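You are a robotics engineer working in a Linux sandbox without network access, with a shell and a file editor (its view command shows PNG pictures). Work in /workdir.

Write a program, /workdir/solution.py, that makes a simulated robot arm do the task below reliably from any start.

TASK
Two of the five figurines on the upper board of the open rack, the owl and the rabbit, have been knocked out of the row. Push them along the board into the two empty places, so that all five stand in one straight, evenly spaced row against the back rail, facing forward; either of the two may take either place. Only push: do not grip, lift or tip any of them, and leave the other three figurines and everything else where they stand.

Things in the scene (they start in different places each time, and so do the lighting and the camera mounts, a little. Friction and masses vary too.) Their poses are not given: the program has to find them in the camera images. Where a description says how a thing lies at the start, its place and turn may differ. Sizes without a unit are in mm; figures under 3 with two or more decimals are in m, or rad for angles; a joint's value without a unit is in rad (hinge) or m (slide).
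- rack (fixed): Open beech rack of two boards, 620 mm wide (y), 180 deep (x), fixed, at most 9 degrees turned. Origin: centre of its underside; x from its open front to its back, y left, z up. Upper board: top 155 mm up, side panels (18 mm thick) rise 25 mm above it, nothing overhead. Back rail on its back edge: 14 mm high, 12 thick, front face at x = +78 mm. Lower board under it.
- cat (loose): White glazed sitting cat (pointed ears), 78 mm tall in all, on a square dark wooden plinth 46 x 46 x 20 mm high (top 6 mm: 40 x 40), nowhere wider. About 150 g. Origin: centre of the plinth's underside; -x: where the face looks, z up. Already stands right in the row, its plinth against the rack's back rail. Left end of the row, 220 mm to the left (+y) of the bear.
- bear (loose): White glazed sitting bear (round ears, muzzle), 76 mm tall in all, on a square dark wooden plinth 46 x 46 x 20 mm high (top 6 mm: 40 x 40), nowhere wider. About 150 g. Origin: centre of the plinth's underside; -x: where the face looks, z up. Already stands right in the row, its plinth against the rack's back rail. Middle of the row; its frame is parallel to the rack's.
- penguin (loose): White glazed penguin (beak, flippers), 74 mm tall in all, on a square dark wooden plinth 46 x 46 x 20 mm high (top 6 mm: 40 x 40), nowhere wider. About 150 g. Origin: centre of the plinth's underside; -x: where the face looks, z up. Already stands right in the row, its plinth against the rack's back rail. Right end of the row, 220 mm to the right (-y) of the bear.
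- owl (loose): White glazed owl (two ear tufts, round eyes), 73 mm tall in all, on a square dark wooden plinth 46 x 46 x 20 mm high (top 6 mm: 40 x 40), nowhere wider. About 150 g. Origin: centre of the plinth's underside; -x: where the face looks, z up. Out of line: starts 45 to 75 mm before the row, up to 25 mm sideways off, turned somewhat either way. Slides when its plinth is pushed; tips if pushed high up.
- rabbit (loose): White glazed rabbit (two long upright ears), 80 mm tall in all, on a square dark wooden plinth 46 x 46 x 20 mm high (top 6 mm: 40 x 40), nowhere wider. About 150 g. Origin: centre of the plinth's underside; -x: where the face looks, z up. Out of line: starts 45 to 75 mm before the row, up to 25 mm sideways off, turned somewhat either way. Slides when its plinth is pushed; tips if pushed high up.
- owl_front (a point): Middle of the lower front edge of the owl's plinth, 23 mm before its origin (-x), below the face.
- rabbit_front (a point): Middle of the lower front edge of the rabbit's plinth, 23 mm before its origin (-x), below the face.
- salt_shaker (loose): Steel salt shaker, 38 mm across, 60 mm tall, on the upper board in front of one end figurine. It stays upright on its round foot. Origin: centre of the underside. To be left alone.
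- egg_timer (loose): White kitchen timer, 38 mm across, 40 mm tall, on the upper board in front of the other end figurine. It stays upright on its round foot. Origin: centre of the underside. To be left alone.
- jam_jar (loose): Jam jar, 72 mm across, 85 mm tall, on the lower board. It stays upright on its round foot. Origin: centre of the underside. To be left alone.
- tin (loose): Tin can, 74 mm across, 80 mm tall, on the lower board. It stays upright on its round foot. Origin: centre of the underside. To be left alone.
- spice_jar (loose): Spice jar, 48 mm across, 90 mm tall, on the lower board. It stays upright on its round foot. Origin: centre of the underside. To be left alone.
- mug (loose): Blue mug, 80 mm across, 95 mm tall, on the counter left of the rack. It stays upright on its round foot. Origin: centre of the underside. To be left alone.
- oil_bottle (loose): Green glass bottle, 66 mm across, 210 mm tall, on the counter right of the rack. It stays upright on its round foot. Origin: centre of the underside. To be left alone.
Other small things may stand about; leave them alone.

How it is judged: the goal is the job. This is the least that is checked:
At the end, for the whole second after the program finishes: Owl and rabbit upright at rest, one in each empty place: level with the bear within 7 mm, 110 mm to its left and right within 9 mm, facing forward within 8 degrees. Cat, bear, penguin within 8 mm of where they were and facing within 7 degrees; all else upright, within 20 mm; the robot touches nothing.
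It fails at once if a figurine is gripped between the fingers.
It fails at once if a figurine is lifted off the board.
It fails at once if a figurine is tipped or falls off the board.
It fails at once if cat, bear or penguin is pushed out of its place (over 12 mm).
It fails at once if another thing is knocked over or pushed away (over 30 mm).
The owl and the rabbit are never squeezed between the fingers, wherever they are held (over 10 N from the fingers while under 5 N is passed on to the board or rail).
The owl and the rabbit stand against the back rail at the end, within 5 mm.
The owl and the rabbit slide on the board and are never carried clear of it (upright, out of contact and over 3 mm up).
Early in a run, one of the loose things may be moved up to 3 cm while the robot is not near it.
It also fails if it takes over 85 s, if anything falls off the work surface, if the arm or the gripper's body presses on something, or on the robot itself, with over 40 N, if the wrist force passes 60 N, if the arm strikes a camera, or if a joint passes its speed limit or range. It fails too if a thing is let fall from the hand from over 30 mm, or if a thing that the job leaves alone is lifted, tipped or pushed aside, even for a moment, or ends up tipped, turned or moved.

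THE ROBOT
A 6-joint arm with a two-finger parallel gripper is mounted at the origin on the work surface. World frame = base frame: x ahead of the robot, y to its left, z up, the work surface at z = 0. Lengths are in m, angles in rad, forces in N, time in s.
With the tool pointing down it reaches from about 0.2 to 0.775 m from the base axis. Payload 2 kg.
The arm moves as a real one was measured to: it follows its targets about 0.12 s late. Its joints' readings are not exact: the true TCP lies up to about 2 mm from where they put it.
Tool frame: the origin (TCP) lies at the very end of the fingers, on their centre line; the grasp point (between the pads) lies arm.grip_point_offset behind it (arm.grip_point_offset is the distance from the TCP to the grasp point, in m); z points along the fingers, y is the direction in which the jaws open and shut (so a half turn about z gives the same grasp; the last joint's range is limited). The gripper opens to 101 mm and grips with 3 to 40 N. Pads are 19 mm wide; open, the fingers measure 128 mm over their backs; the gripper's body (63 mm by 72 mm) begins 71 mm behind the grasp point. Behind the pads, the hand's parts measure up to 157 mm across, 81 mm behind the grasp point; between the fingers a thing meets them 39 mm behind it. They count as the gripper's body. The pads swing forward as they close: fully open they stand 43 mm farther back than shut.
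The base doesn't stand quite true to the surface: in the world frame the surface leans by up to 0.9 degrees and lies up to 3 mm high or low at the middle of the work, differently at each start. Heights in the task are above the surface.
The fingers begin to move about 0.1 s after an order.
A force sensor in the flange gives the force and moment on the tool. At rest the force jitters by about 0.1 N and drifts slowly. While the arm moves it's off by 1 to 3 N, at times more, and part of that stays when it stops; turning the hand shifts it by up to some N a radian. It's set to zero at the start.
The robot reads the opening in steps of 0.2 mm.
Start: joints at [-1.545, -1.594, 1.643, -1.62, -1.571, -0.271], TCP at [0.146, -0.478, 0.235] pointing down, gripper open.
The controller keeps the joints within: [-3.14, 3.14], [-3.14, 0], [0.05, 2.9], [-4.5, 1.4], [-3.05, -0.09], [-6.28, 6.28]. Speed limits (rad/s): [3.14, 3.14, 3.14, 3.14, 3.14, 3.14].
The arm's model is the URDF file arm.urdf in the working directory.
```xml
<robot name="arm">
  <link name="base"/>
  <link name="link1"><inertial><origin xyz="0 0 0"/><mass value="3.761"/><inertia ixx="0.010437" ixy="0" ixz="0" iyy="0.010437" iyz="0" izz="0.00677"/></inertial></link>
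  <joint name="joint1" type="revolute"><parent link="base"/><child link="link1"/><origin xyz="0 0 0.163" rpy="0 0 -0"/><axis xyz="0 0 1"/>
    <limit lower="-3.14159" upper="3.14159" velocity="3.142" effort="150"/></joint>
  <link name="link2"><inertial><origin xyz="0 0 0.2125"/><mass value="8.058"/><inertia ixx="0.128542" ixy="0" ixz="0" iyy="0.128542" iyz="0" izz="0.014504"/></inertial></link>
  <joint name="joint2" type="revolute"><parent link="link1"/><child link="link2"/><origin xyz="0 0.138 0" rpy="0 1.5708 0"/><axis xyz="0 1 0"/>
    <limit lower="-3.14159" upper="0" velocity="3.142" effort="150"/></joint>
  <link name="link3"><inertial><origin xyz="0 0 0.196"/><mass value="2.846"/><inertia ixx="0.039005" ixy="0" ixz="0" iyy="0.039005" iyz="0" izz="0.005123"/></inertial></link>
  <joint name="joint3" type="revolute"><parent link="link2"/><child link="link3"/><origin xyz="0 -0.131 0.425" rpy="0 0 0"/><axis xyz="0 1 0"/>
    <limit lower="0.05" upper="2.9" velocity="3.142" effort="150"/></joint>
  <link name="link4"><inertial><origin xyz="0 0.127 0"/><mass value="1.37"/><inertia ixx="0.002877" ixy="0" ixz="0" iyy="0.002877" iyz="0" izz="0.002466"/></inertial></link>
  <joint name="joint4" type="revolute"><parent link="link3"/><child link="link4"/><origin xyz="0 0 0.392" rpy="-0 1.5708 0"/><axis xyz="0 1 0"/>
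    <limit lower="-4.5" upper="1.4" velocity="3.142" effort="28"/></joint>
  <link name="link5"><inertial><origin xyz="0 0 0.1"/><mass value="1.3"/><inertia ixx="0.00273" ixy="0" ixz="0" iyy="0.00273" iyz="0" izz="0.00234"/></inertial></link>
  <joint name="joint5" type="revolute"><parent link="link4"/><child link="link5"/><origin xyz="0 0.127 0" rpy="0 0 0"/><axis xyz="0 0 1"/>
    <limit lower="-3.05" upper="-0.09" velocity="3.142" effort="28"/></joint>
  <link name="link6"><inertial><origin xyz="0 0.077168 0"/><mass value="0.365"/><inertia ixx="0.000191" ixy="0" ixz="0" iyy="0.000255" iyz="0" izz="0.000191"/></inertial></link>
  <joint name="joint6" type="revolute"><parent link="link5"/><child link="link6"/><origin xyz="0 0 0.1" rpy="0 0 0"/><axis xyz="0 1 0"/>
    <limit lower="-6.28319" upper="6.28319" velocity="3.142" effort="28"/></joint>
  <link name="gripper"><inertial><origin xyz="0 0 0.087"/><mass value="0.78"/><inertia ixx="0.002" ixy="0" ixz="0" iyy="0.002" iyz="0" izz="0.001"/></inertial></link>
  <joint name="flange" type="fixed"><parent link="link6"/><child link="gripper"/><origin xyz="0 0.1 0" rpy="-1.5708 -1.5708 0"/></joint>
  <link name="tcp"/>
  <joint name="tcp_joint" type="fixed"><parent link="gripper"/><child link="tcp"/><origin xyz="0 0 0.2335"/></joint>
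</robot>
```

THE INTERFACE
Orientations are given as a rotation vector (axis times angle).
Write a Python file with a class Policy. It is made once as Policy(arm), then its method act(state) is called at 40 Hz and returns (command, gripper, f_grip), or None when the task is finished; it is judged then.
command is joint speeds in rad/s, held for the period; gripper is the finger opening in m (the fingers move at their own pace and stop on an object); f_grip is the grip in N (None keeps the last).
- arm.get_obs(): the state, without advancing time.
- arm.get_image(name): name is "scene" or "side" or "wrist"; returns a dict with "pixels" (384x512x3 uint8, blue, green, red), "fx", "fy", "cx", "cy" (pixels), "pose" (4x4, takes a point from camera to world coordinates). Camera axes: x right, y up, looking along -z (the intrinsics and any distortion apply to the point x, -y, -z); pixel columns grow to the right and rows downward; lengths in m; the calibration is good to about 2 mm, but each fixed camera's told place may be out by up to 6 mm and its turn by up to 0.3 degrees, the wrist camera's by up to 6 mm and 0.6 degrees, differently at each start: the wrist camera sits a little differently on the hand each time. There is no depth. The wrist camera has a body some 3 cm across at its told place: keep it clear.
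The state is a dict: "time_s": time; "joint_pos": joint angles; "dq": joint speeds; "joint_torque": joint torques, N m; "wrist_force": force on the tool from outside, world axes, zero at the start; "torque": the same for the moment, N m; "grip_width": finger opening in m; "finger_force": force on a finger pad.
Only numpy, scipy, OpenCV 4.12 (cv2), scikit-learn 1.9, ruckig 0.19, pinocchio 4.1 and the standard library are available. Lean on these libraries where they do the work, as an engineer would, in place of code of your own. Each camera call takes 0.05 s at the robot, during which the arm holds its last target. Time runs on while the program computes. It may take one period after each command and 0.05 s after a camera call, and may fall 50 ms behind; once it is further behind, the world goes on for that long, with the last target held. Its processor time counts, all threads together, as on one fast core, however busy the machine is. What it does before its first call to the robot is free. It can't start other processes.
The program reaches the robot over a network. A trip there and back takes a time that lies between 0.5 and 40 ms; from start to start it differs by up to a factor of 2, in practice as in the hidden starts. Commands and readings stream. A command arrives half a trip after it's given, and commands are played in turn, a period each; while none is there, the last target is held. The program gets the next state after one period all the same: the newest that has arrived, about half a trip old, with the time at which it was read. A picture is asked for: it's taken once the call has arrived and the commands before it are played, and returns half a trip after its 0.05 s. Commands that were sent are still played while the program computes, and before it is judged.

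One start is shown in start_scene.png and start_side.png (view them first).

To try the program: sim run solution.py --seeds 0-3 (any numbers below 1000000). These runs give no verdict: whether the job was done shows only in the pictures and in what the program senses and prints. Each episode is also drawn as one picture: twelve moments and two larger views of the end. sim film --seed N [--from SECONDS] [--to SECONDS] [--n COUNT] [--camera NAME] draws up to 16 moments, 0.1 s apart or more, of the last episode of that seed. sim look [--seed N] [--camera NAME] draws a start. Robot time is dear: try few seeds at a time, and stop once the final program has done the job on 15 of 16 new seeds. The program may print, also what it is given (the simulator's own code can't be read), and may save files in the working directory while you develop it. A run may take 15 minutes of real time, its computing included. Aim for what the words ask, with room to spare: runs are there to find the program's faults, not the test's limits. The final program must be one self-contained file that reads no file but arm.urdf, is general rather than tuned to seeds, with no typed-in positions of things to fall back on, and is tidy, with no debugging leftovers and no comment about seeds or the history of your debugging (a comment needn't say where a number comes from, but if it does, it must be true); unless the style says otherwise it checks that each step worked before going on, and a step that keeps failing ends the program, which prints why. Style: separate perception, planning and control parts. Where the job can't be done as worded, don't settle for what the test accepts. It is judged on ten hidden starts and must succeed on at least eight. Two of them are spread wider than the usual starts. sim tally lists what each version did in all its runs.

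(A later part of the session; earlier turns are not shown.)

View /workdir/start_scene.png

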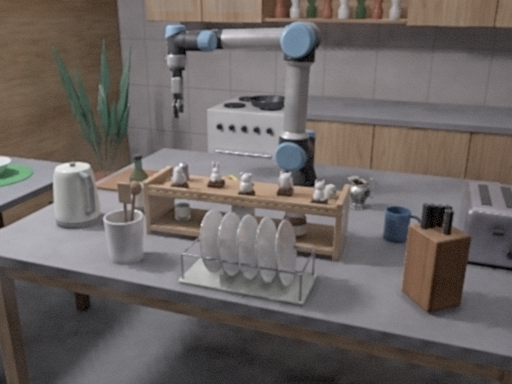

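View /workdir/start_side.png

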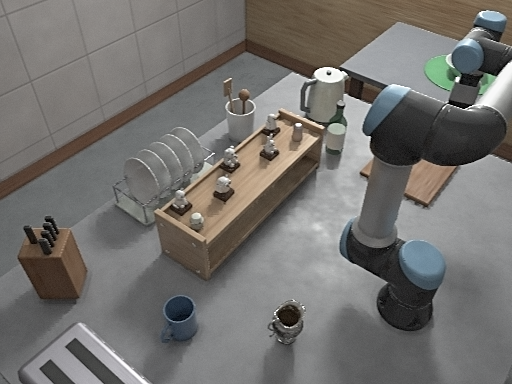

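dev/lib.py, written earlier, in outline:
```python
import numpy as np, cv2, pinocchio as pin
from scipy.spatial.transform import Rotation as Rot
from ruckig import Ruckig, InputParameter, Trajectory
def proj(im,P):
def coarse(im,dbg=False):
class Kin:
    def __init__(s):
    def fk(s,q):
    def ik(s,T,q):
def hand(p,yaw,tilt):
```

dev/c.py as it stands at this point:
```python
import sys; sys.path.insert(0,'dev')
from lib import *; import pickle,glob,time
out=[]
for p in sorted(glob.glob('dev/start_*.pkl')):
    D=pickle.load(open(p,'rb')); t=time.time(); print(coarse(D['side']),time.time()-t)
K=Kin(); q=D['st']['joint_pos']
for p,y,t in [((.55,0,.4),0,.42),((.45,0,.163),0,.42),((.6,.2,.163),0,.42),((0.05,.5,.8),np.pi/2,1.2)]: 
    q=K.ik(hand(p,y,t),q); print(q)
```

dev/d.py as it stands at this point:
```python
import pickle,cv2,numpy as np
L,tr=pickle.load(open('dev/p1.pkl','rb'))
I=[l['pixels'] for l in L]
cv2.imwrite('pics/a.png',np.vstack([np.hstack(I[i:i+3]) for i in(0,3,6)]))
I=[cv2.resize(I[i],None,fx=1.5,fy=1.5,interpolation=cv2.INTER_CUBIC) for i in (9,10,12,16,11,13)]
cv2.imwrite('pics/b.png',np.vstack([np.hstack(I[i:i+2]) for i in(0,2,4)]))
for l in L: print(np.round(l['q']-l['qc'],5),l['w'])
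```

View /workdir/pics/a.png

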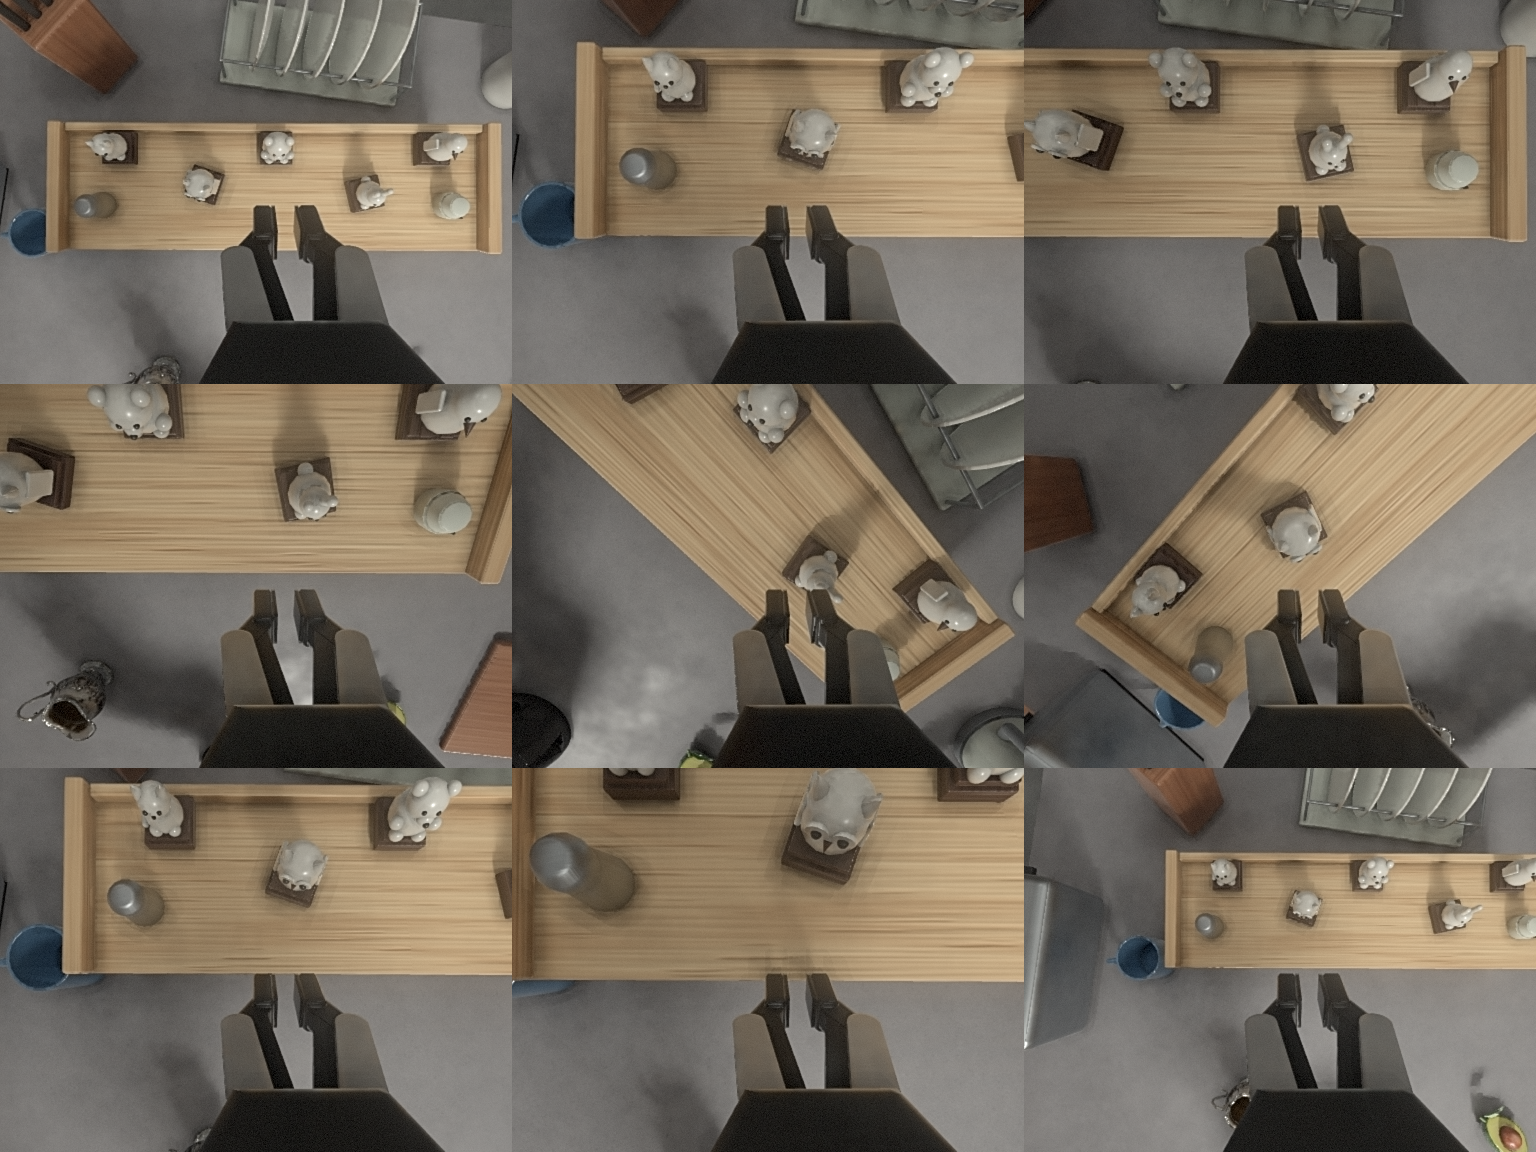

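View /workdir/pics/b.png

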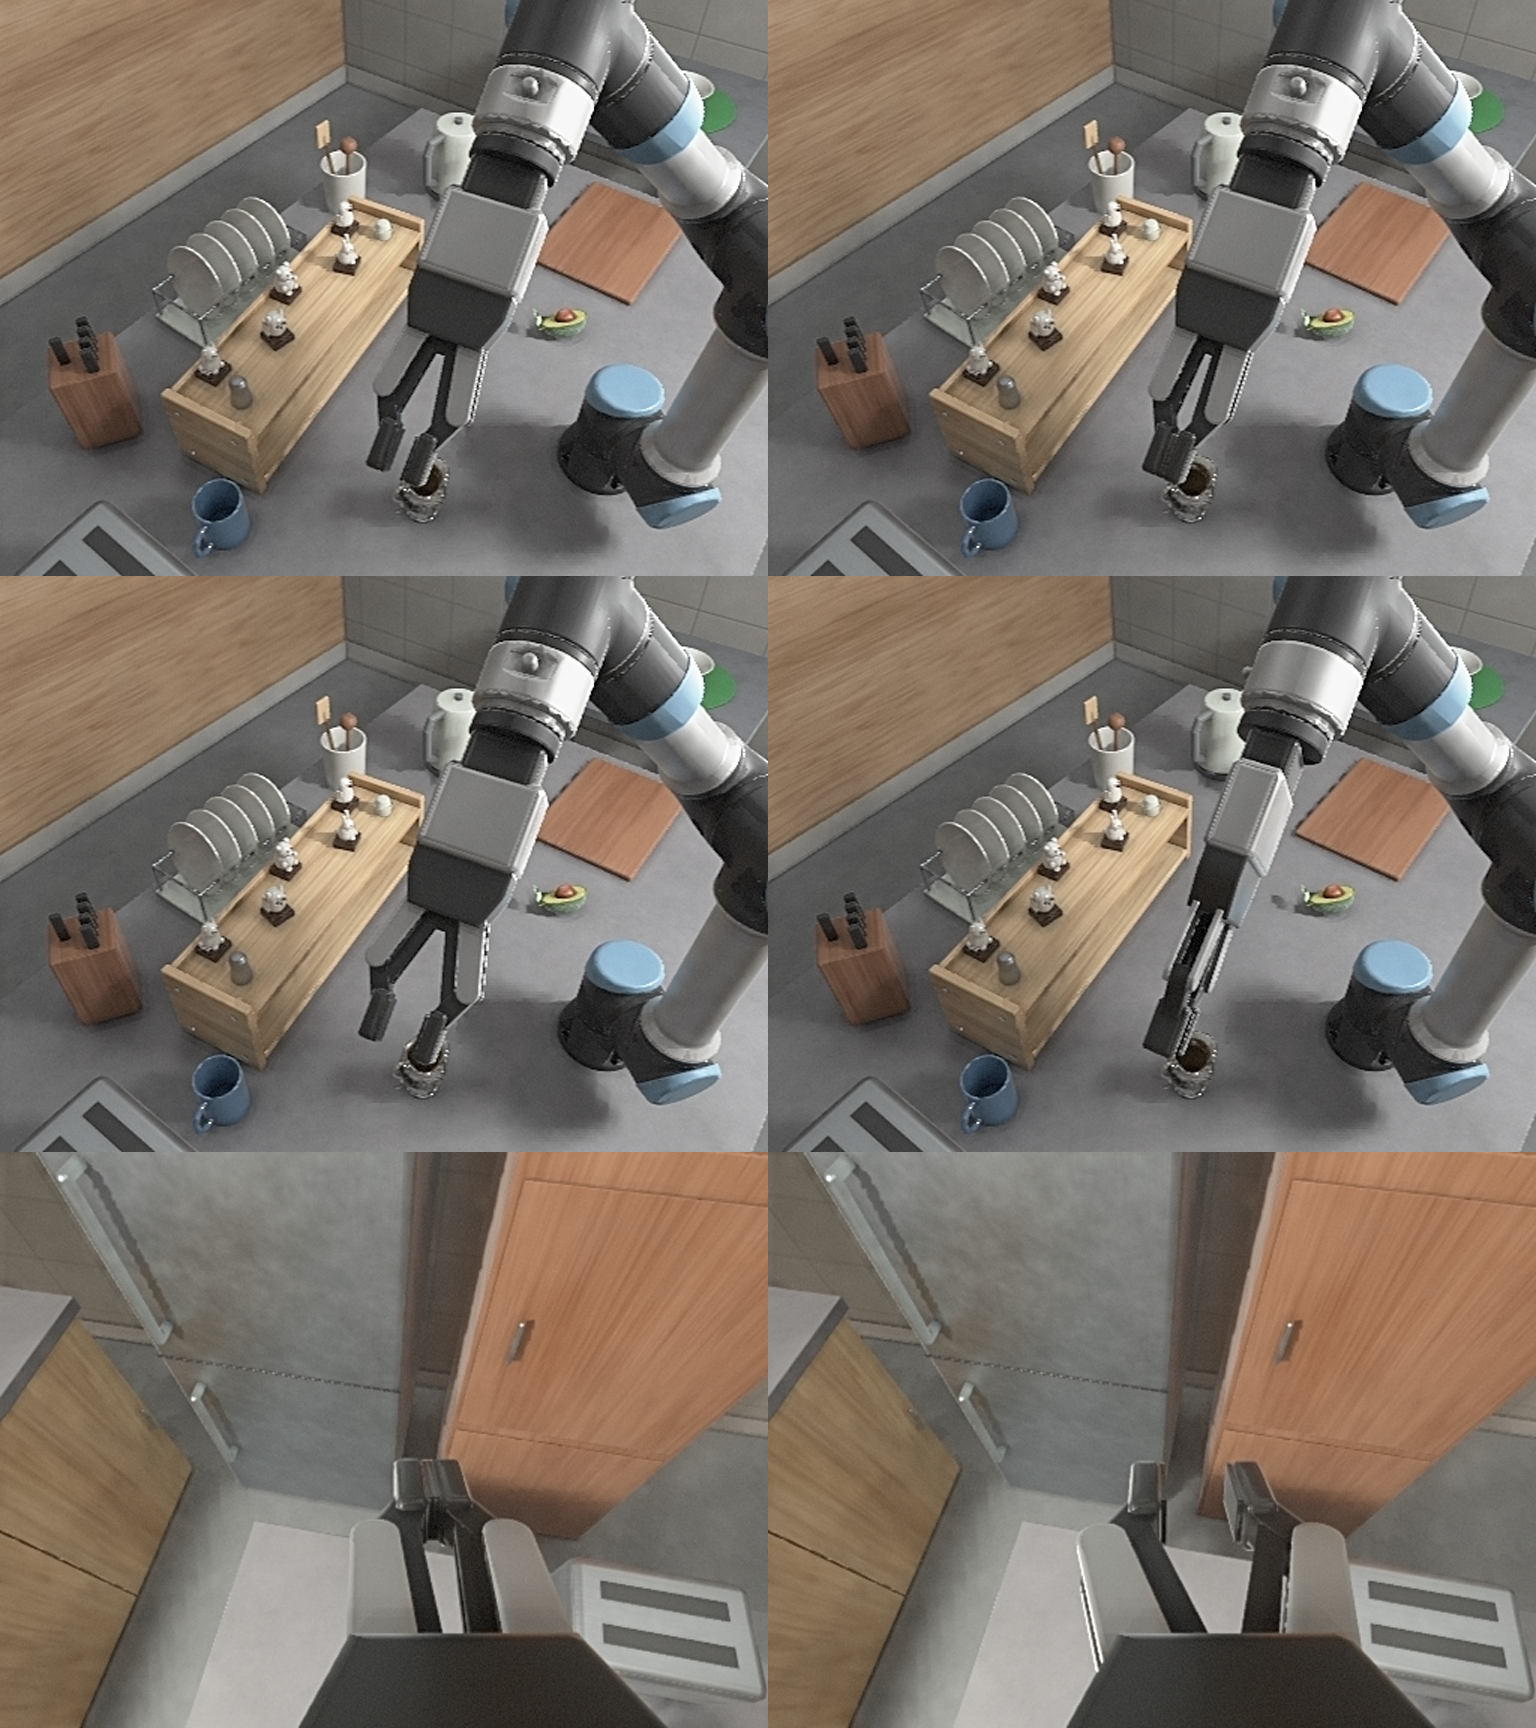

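```bash
cd /workdir; cat > dev/p_head.py <<'E'
"""Push the two stray figurines into the gaps of the row on the rack.

Perception  finds the row, refines the wrist camera's mounting and measures the plinths.
Planning    finds two-fingertip pushes that a plinth follows without slipping.
Control     moves the arm smoothly and watches the wrist force.
Task        ties them together and checks every step.

The row frame has its origin under the bear, on the board: x to the rail, y left, z up.
A planar pose is (x, y, yaw) in that frame. Units are m, rad, s and N.
"""
import itertools
from dataclasses import dataclass

import cv2
import numpy as np
import pinocchio as pin
from ruckig import InputParameter, Ruckig, Trajectory
from scipy.optimize import least_squares
from scipy.spatial.transform import Rotation

cv2.setNumThreads(1)

# The scene, from the task's description.
BOARD_HEIGHT = 0.155
HALF = 0.023                      # half the side of a plinth
PLINTH_EDGES = np.array([[HALF, 0.0], [HALF, 0.014], [0.020, 0.020]])   # (half side, height)
FIGURINE_HEIGHT = 0.080
PITCH = 0.110
STANDING = np.array([[0.0, 2 * PITCH, 0.0], [0.0, 0.0, 0.0], [0.0, -2 * PITCH, 0.0]])
RAIL_HEIGHT = 0.014
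BYSTANDER_RADIUS = 0.019          # the salt shaker and the egg timer
BYSTANDER_HEIGHT = 0.060

# The hand as a pusher: two fingertips, slightly apart.
OPENING = 0.012
PAD_HALF_WIDTH = 0.0095
# Boxes round the pads, the tapers, the links and the body, in the tool frame:
# (half size in x, half size in y, near z, far z).
HAND_BOXES = [(PAD_HALF_WIDTH, OPENING / 2 + 0.0135, 0.0, -0.028),
              (0.011, OPENING / 2 + 0.025, -0.028, -0.037),
              (0.014, OPENING / 2 + 0.035, -0.037, -0.086),
              (0.032, 0.040, -0.086, -0.140)]


class StepFailed(Exception):
    """A step did not work and the task cannot go on."""


def transform(position, rotation_vector):
    matrix = np.eye(4)
    matrix[:3, :3] = Rotation.from_rotvec(rotation_vector).as_matrix()
    matrix[:3, 3] = position
    return matrix


def apply(matrix, points):
    return points @ matrix[:3, :3].T + matrix[:3, 3]


def heading(angle):
    return np.stack([np.cos(angle), np.sin(angle)], -1)


def compose(pose, local):
    """The planar pose `local`, given relative to `pose`, in the frame of `pose`'s parent."""
    c, s = np.cos(pose[2]), np.sin(pose[2])
    return pose + np.array([c * local[0] - s * local[1], s * local[0] + c * local[1], local[2]])


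def relative(pose, other):
    """The planar pose `other` as seen from `pose`."""
    return compose(np.array([0.0, 0.0, -pose[2]]), other - pose) + [0.0, 0.0, pose[2]]


def grid(*axes):
    return np.stack(np.meshgrid(*axes, indexing="ij"), -1).reshape(-1, len(axes))


def span(half_range, step):
    count = int(round(half_range / step))
    return np.arange(-count, count + 1) * step


def box_corners(box, margin=0.0):
    half_x, half_y, near, far = box
    return grid(span(1, 1)[::2] * (half_x + margin), span(1, 1)[::2] * (half_y + margin),
                [near + margin, far])

E
cat > dev/p_perc.py <<'E'

# ----------------------------------------------------------------------------- perception

class Picture:
    """A camera image with the maps that tell dark plinths from light wood."""

    def __init__(self, image, tool_pose=None):
        self.pixels = image["pixels"]
        self.told_pose = np.array(image["pose"])
        self.focal = np.array([image["fx"], -image["fy"]])
        self.centre = np.array([image["cx"], image["cy"]])
        blue, _, red = cv2.split(cv2.GaussianBlur(self.pixels.astype(np.float32), (0, 0), 0.7) + 4)
        self.red = red
        self.warmth = (red - blue) / (red + blue)
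        self.usable = np.ones_like(red)
        if tool_pose is not None:
            self._mask_hand(np.linalg.inv(tool_pose) @ self.told_pose)

    def _mask_hand(self, camera_in_tool):
        for box in HAND_BOXES:
            outline = self.project(camera_in_tool, box_corners(box, margin=0.005))
            cv2.fillConvexPoly(self.usable, cv2.convexHull(outline.astype(np.int32)), 0.0)

    def project(self, camera, points):
        local = (points - camera[:3, 3]) @ camera[:3, :3]
        return self.centre + self.focal * local[..., :2] / -local[..., 2:]

    def cast(self, camera, pixels, height):
        """Where the rays through `pixels` meet the plane z = `height`."""
        rays = np.c_[(pixels - self.centre) / self.focal, -np.ones(len(pixels))] @ camera[:3, :3].T
        return camera[:2, 3] + rays[:, :2] * ((height - camera[2, 3]) / rays[:, 2])[:, None]

    @staticmethod
    def sample(layer, pixels):
        """Values of `layer` at `pixels` (rows x columns x 2); zero outside the image."""
        return cv2.remap(layer, pixels.astype(np.float32), None, cv2.INTER_LINEAR)


def find_row(picture):
    """Rough row frame: three evenly spaced dark squares on wood. None if there are none."""
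    step = 0.002
    xs, ys = np.arange(0.25, 0.85, step), np.arange(-0.6, 0.6, step)
    points = grid(xs, ys, [BOARD_HEIGHT + 0.01]).reshape(len(xs), len(ys), 3)
    pixels = picture.project(picture.told_pose, points)
    red, warmth, usable = (picture.sample(layer, pixels)
                           for layer in (picture.red, picture.warmth, picture.usable))
    background = cv2.medianBlur(np.clip(red, 1, 255).astype(np.uint8), 51).astype(np.float32)
    dark = np.clip((0.7 - red / background) / 0.25, 0, 1) * usable
    wood = (warmth > 0.09) * (1 - dark)
    plinth = cv2.blur(dark, (21, 21)) * cv2.blur(wood, (51, 51))
    best_score, row = 0.12 ** 3, None
    for yaw in np.radians(span(12, 0.5)):
        shift = heading(yaw + np.pi / 2) * 2 * PITCH / step
        score = plinth.copy()
        for dx, dy in (shift, -shift):
            score *= cv2.warpAffine(plinth, np.array([[1, 0, dy], [0, 1, dx]]), plinth.shape[::-1])
        i, j = np.unravel_index(score.argmax(), score.shape)
        if score[i, j] > best_score:
            best_score, row = score[i, j], transform([xs[i], ys[j], BOARD_HEIGHT], [0, 0, yaw])
    return row


@dataclass
class Outline:
    """Pixels on a plinth's outline, each with the edge of the model that it lies on."""
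    picture: Picture
    pixels: np.ndarray
    face: np.ndarray              # direction of the face's normal, in the plinth's frame
    half: np.ndarray
    height: np.ndarray

    def misfit(self, camera, pose):
        points = self.picture.cast(camera, self.pixels, self.height)
        return np.sum((points - pose[:2]) * heading(pose[2] + self.face), -1) - self.half


def silhouette(camera, poses, per_face):
    """Points on the outline that plinths at `poses` show to the camera, with outward normals."""
    face = np.repeat(np.arange(4) * np.pi / 2, per_face)
    along = np.tile(np.linspace(-0.92, 0.92, per_face), 4)
    normal = heading(poses[:, 2:] + face)
    ahead = np.sum((camera[:2, 3] - poses[:, None, :2]) * normal, -1, keepdims=True)
    reach = (PLINTH_EDGES[:, 0] - ahead) / (camera[2, 3] - PLINTH_EDGES[:, 1])
    half, height = np.moveaxis(PLINTH_EDGES[reach.argmax(-1)], -1, 0)
    tangent = normal[..., ::-1] * [-1, 1]
    flat = poses[:, None, :2] + half[..., None] * (normal + along[:, None] * tangent)
    return np.dstack([flat, height]), np.dstack([normal, 0 * height]), face, half


def plinth_edge_strength(picture, inner, outer):
    """0 to 1: how much the pixel pairs look like dark plinth inside and light wood outside."""
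    red_in, red_out = (picture.sample(picture.red, p) + 1 for p in (inner, outer))
    usable = picture.sample(picture.usable, inner) * picture.sample(picture.usable, outer)
    wood = np.clip((picture.sample(picture.warmth, outer) - 0.08) / 0.06, 0, 1)
    brown = np.clip((picture.sample(picture.warmth, inner) - 0.02) / 0.05, 0, 1)
    return usable * wood * brown * np.clip((np.log(red_out / red_in) - 0.2) / 0.5, 0, 1)


def search_plinth(picture, camera, poses):
    """The one of `poses` whose outline fits the picture best."""
    scores = []
    for batch in np.array_split(poses, len(poses) // 2000 + 1):
        points, normal, _, _ = silhouette(camera, batch, 8)
        inner, outer = (picture.project(camera, points + d * normal) for d in (-0.0022, 0.0022))
        scores.append(plinth_edge_strength(picture, inner, outer).sum(1))
    return poses[np.concatenate(scores).argmax()]


def trace_outline(picture, camera, pose, reach):
    """The plinth's edges in the picture, within `reach` of where `pose` puts them."""
    step, flank = 0.00025, 8
    points, normal, face, half = silhouette(camera, pose[None], 24)
    offsets = span(reach + flank * step, step)
    pixels = picture.project(camera, points[0, :, None] + offsets[:, None] * normal[0, :, None])
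    strength = plinth_edge_strength(picture, pixels[:, :-2 * flank], pixels[:, 2 * flank:])
    red = picture.sample(picture.red, pixels)
    slope = (np.roll(red, -2, 1) - np.roll(red, 2, 1))[:, flank:-flank]
    peak = (slope * (strength > 0.15)).argmax(1)
    rows = np.arange(len(peak))
    before, at, after = (slope[rows, np.clip(peak + k, 0, slope.shape[1] - 1)] for k in (-1, 0, 1))
    good = (strength[rows, peak] > 0.35) & (at > before) & (at > after)
    return Outline(picture, pixels[rows, peak + flank][good], face[good], half[0, good],
                   points[0, good, 2])


@dataclass
class Sighting:
    pose: np.ndarray
    outline: Outline


def locate_plinth(picture, camera, guess, reach, turn):
    """The plinth within `reach` (x, y) and `turn` of `guess`, or None if it is not clearly seen."""
    pose = search_plinth(picture, camera, guess + grid(
        span(reach[0], 0.003), span(reach[1], 0.003), span(turn, 0.08)))
    for edge_reach in (0.0035, 0.002, 0.0015):
        outline = trace_outline(picture, camera, pose, edge_reach)
        if len(outline.pixels) < 14:
            return None
        fit = least_squares(lambda p: outline.misfit(camera, p), pose, loss="cauchy",
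                            f_scale=0.0004, x_scale=[1, 1, 1 / HALF])
        pose = fit.x
    close = np.abs(fit.fun) < 0.0008
    normals = heading(outline.face[close])
    spread = np.linalg.eigvalsh(normals.T @ normals)[0]
    return Sighting(pose, outline) if close.sum() >= 16 and spread >= 4 else None


class Calibration:
    """The row frame and the error in the wrist camera's mounting, fitted to the standing three."""

    # Expected spread of: mounting shift, mounting turn, row shift, row turn.
    PRIOR = np.array([0.004] * 3 + [0.007] * 3 + [0.05, 0.05, 0.004] + [0.01, 0.01, 0.1])

    def __init__(self, rough_row):
        self.rough_row = rough_row
        self.sightings = []
        self.touches = []
        self._adopt(np.zeros(12))

    def _frames(self, values):
        return (transform(values[0:3], values[3:6]),
                self.rough_row @ transform(values[6:9], values[9:12]))

    def _adopt(self, values):
        self.values = values
        self.mounting, self.row = self._frames(values)

    def camera(self, picture):
        """The wrist camera's pose in the row frame."""
        return np.linalg.inv(self.row) @ picture.told_pose @ self.mounting

    def _residuals(self, values):
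        mounting, row = self._frames(values)
        to_row = np.linalg.inv(row)
        parts = [values / self.PRIOR]
        for pose, outline in self.sightings:
            misfit = outline.misfit(to_row @ outline.picture.told_pose @ mounting, pose)
            parts.append(np.tanh(misfit / 0.003))
        parts += [apply(to_row, point)[2:] / 0.0003 for point in self.touches]
        return np.concatenate(parts)

    def _fit(self):
        self._adopt(least_squares(self._residuals, self.values, x_scale=self.PRIOR).x)

    def add_picture(self, picture, reach):
        """Use the standing figurines in the picture; returns how many were seen."""
        camera = self.camera(picture)
        found = [(pose, locate_plinth(picture, camera, pose, (reach, reach), 0.08))
                 for pose in STANDING]
        found = [(pose, sighting.outline) for pose, sighting in found if sighting]
        self.sightings += found
        self._fit()
        return len(found)

    def add_touch(self, point):
        """Use a point, in the world frame, where a fingertip met the board."""
        self.touches.append(point)
        self._fit()

    def error(self):
        """Median distance between the outlines seen and the fitted model."""
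        return np.median(np.abs(np.concatenate(
            [outline.misfit(self.camera(outline.picture), pose) for pose, outline in self.sightings])))


def locate_bystander(picture, camera, side):
    """Foot of the grey or white round thing before an end figurine, or None if it is not seen."""
    places = grid(np.arange(-0.135, -0.040, 0.002), side * np.arange(0.180, 0.275, 0.002))
    ring = heading(np.linspace(0, 2 * np.pi, 16, endpoint=False))

    def greyness(radius, height):
        flat = places[:, None] + radius * ring
        pixels = picture.project(camera, np.dstack([flat, np.full(flat.shape[:2], height)]))
        grey = np.clip((0.2 - picture.sample(picture.warmth, pixels)) / 0.1, 0, 1)
        return (grey * picture.sample(picture.usable, pixels)).mean(1)

    score = greyness(0.012, 0.036) + greyness(0.004, 0.036) - 2 * greyness(0.027, 0.015)
    return places[score.argmax()] if score.max() > 0.6 else None

E
cat > dev/e.py <<'E'
import sys,pickle,time,glob; sys.path.insert(0,'dev')
exec(open('dev/p_head.py').read()+open('dev/p_perc.py').read())
from lib import Kin
np.set_printoptions(precision=4,suppress=True,linewidth=160)
K=Kin()
for p in sorted(glob.glob('dev/start_*.pkl')): print(find_row(Picture(pickle.load(open(p,'rb'))['side']))[:3,3])
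L,tr=pickle.load(open('dev/p1.pkl','rb'))
P=[Picture(l,K.fk(l['q'])) for l in L[:9]]
print(find_row(P[0]))
C=Calibration(transform([.614,.14,.155],[0,0,.1396]))
for i,p in enumerate(P):
    t=time.time(); n=C.add_picture(p,.027 if i==0 else .012); print(n,C.values*1e3,C.error()*1e3,time.time()-t)
out=[]
for p in P:
    cam=C.camera(p); o=cv2.resize((p.pixels*(.6+.4*p.usable[...,None])).astype('u1'),None,fx=2,fy=2,interpolation=cv2.INTER_CUBIC)
    t=time.time(); S=[locate_plinth(p,cam,np.array([-.06,s*.11,0]),(.045,.048),.72) for s in(1,-1)]; t=time.time()-t
    S+=[locate_plinth(p,cam,g,(.006,.006),.08) for g in STANDING]
    B=[locate_bystander(p,cam,s) for s in(1,-1)]
    print(round(t,2),*[None if s is None else (s.pose*[1e3,1e3,57.3]).round(1) for s in S],B)
    for s in S:
        if s:
            for u in s.outline.pixels: cv2.circle(o,tuple((u*2+.5).round().astype(int)),1,(0,255,0),-1)
    for b in B:
        if b is not None: cv2.polylines(o,[(2*p.project(cam,np.c_[b+.019*heading(np.linspace(0,6.28,30)),np.zeros(30)])).astype('i4')],1,(0,0,255))
    out.append(o[:520])
cv2.imwrite('pics/a.png',np.vstack([np.hstack([out[i],out[j]]) for i,j in((0,1),(3,4),(5,7))]))
# hand model on the side camera's pictures
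out=[]
for i in(9,16):
    p=Picture(L[i]); T=K.fk(L[i]['q']); o=cv2.resize(p.pixels,None,fx=4,fy=4,interpolation=cv2.INTER_CUBIC)
    for b in HAND_BOXES: cv2.polylines(o,[cv2.convexHull((4*p.project(p.told_pose,apply(T,box_corners(b)))+1.5).astype('i4'))],1,(0,255,0))
    out.append(o[450:1400,850:1550])
cv2.imwrite('pics/b.png',np.hstack(out))
E
python dev/e.py
```

```text
[0.614 0.14  0.155]
[ 0.61  -0.052  0.155]
[0.582 0.086 0.155]
[ 0.562 -0.014  0.155]
[[ 0.9903 -0.1392  0.      0.626 ]
 [ 0.1392  0.9903  0.      0.142 ]
 [ 0.      0.      1.      0.155 ]
 [ 0.      0.      0.      1.    ]]
3 [ -0.005   -0.0972   0.5974   0.0654   4.98     0.0414  15.0365  -0.9149  -0.5976 -10.231    0.1485  -7.9845] 0.45560358368217785 0.08287858963012695
2 [ -0.0173  -0.1039   0.7596   2.1987   1.0832  -0.2769  16.059   -2.8475  -0.7599 -12.0671   0.0665  -8.2309] 0.4472165126365099 0.04278087615966797
2 [ -0.0439  -0.1053   0.7364   1.9682  -6.2591  -1.7554  15.9117  -6.9466  -0.7358 -13.0534   0.5077  -8.7649] 0.4657688461773418 0.06116032600402832
2 [ -0.0475   0.8744   0.763    1.6684  -6.751   -1.0137  16.7365  -7.341   -0.4393 -11.8273   0.9973  -7.384 ] 0.4638750407401759 0.07221865653991699
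2 [  2.2702   2.2432   1.1693   2.4904  -7.1145  -1.4526  18.4141  -9.7585   0.0265 -13.3168   0.9701  -7.9243] 0.46048725688491166 0.05299496650695801
2 [  2.1489   2.7514   2.9976   1.9143  -5.3969   0.3046  18.7724  -8.6034   1.351  -12.8491   1.5655  -6.0566] 0.5112337670185075 0.08298563957214355
2 [  1.7436   2.4207   3.4537   2.8296  -6.1982  -0.8857  18.8637  -8.3941   1.609  -14.6684   2.175   -7.2524] 0.5050472240372763 0.07870864868164062
2 [  1.9034   2.2068   3.1574   3.1384  -5.7633  -0.6962  18.6666  -8.588    1.8569 -11.8124   3.3601  -6.9581] 0.5010404223445946 0.10074257850646973
3 [  2.6621   2.6511   2.4462   1.6255  -3.365    0.0737  18.3822  -8.3493   1.7184 -13.9558   3.6355  -7.4513] 0.5013997795246041 0.12120985984802246
0.25 [-52.3  99.7 -18.4] None [  0.2 220.4   0.5] [-0.1  2.   0.5] [   1.1 -219.6    5.4] [array([-0.085,  0.256]), array([-0.081, -0.244])]
0.27 [-51.   97.9 -18.9] None [  0.7 219.4  -0.3] [0.5 1.6 1.9] None [array([-0.081,  0.252]), None]
0.26 [-52.5  99.9 -19. ] [ -63.3 -126.8   12.8] None [-0.9 -1.1  0.6] [  -0.4 -221.3    0.2] [None, array([-0.081, -0.244])]
0.27 [-51.5  99.7 -18.2] [ -63.6 -126.9   13.7] None [ 0.4 -1.3 -0.2] [   1.3 -220.8    0.9] [None, array([-0.079, -0.244])]
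0.26 [-52.6 100.1 -19. ] [ -64.7 -126.2   13.9] None [-0.4 -0.2  0.2] [  -0.3 -220.1    0.2] [None, None]
0.26 [-52.5  97.8 -17.9] None [ -0.4 219.6   0.1] [1.  1.3 2.2] None [None, None]
0.25 [-76.  106.6 -18.9] None [ -0.4 219.7   0.2] [-0.   1.5  0.7] None [array([-0.079,  0.252]), None]
0.24 None None [  0.8 220.2  -0.3] [ 0.  -2.7 -0.2] None [array([-0.077,  0.26 ]), None]
0.23 None [ -63.5 -127.3   12.8] [  0.1 220.6  -0.5] [0.5 1.1 1. ] [   0.2 -221.4    2.8] [array([-0.081,  0.248]), array([-0.079, -0.238])]
```

View /workdir/pics/a.png

View /workdir/pics/b.png

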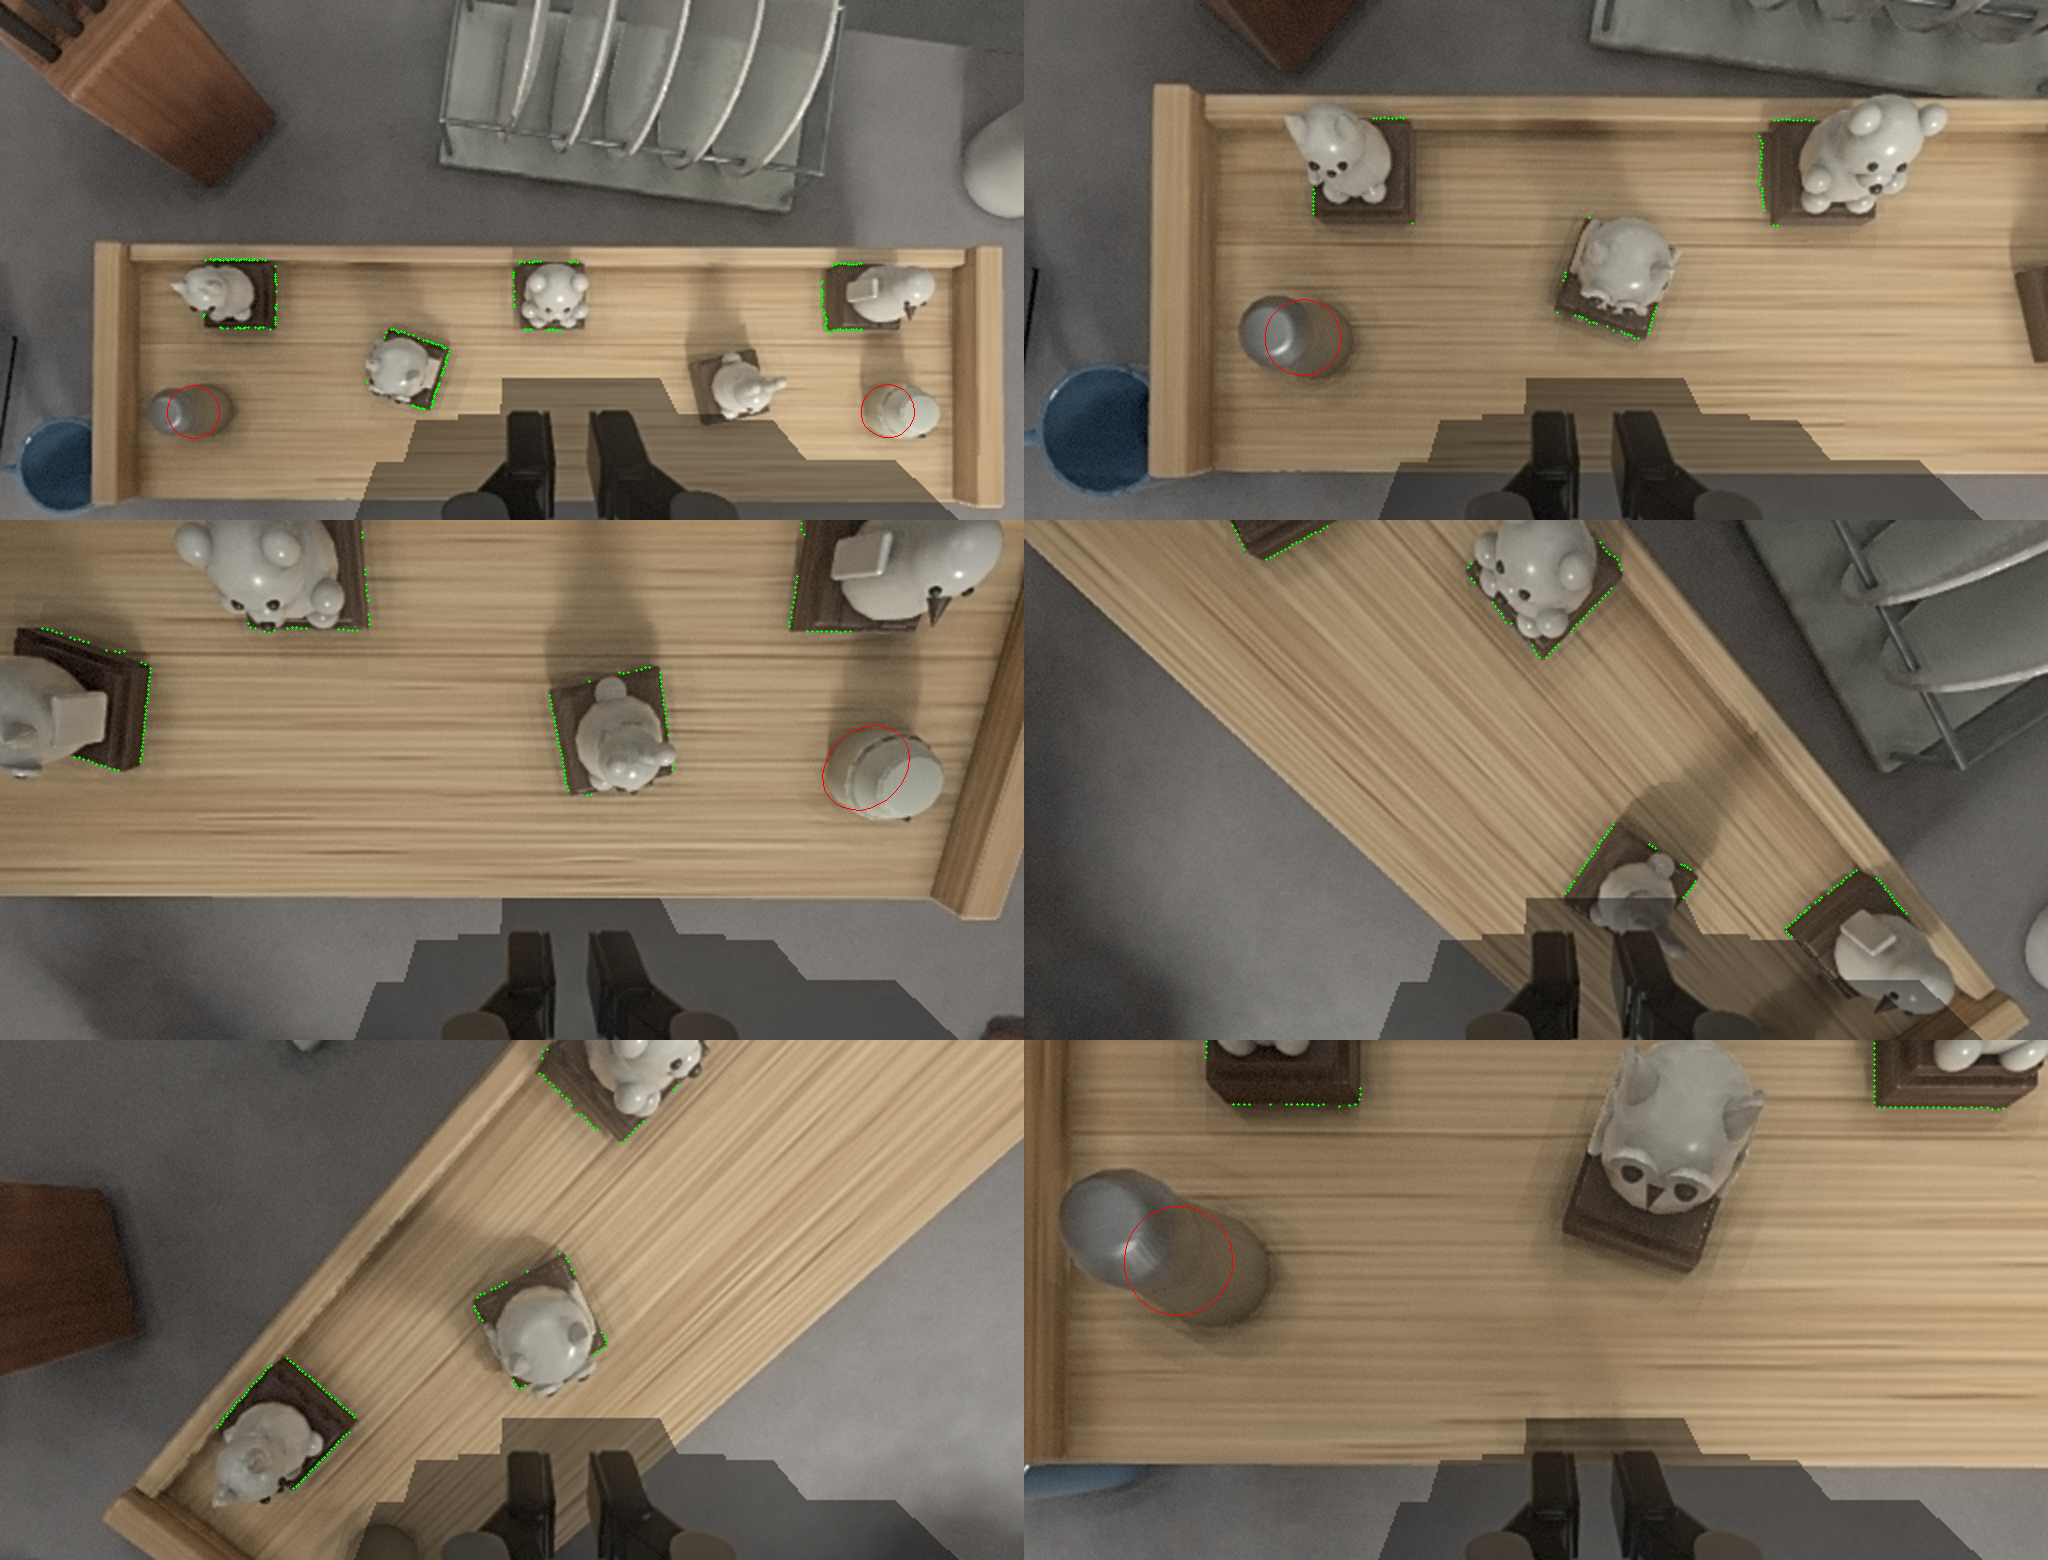

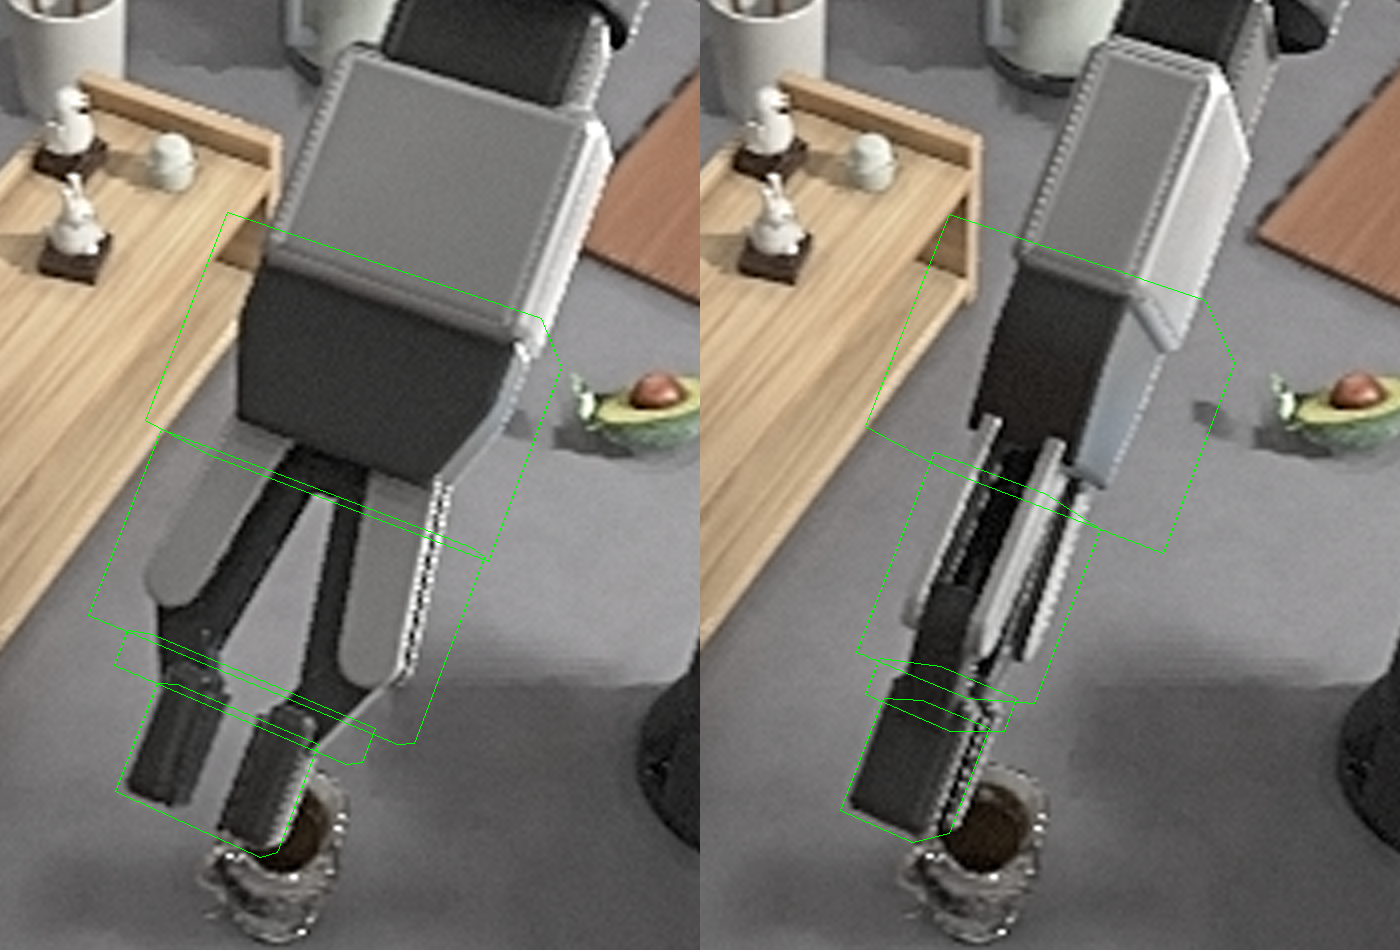

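```bash
cd /workdir; cat >> dev/e.py <<'E'
out=[]
for i,(u,v) in((7,(320,75)),(1,(170,85)),(6,(297,105)),(0,(368,192))):
    p=P[i]; cam=C.camera(p); u0,v0=u-60,v-60
    c=lambda a:cv2.resize(a[v0:v0+120,u0:u0+120],None,fx=4,fy=4,interpolation=cv2.INTER_NEAREST)
    o=c(p.pixels).copy()
    for g in list(STANDING)+[np.array([-.052,.0995,-.325]),np.array([-.0635,-.127,.23])]:
        for w in p.project(cam,silhouette(cam,g[None],12)[0][0]): cv2.circle(o,tuple(((w-[u0,v0])*4+1.5).astype(int)),1,(0,255,0),-1)
    out.append(np.vstack([o,cv2.applyColorMap(c(np.clip(p.warmth*600,0,255).astype('u1')),cv2.COLORMAP_JET)]))
cv2.imwrite('pics/a.png',np.hstack(out))
print(P[7].pixels[85:125:2,315].T)
E
python dev/e.py | tail -3
```

View /workdir/pics/a.png

```text
[[ 84  31  37  38  42  38  38  42  30  32  50  52  42  50  57  73  72  81  90  96]
 [ 96  41  45  46  51  48  49  53  40  43  62  66  57  67  76  95  96 107 118 125]
 [106  50  53  55  60  58  61  64  51  54  76  80  71  81  91 111 113 125 138 146]]
```

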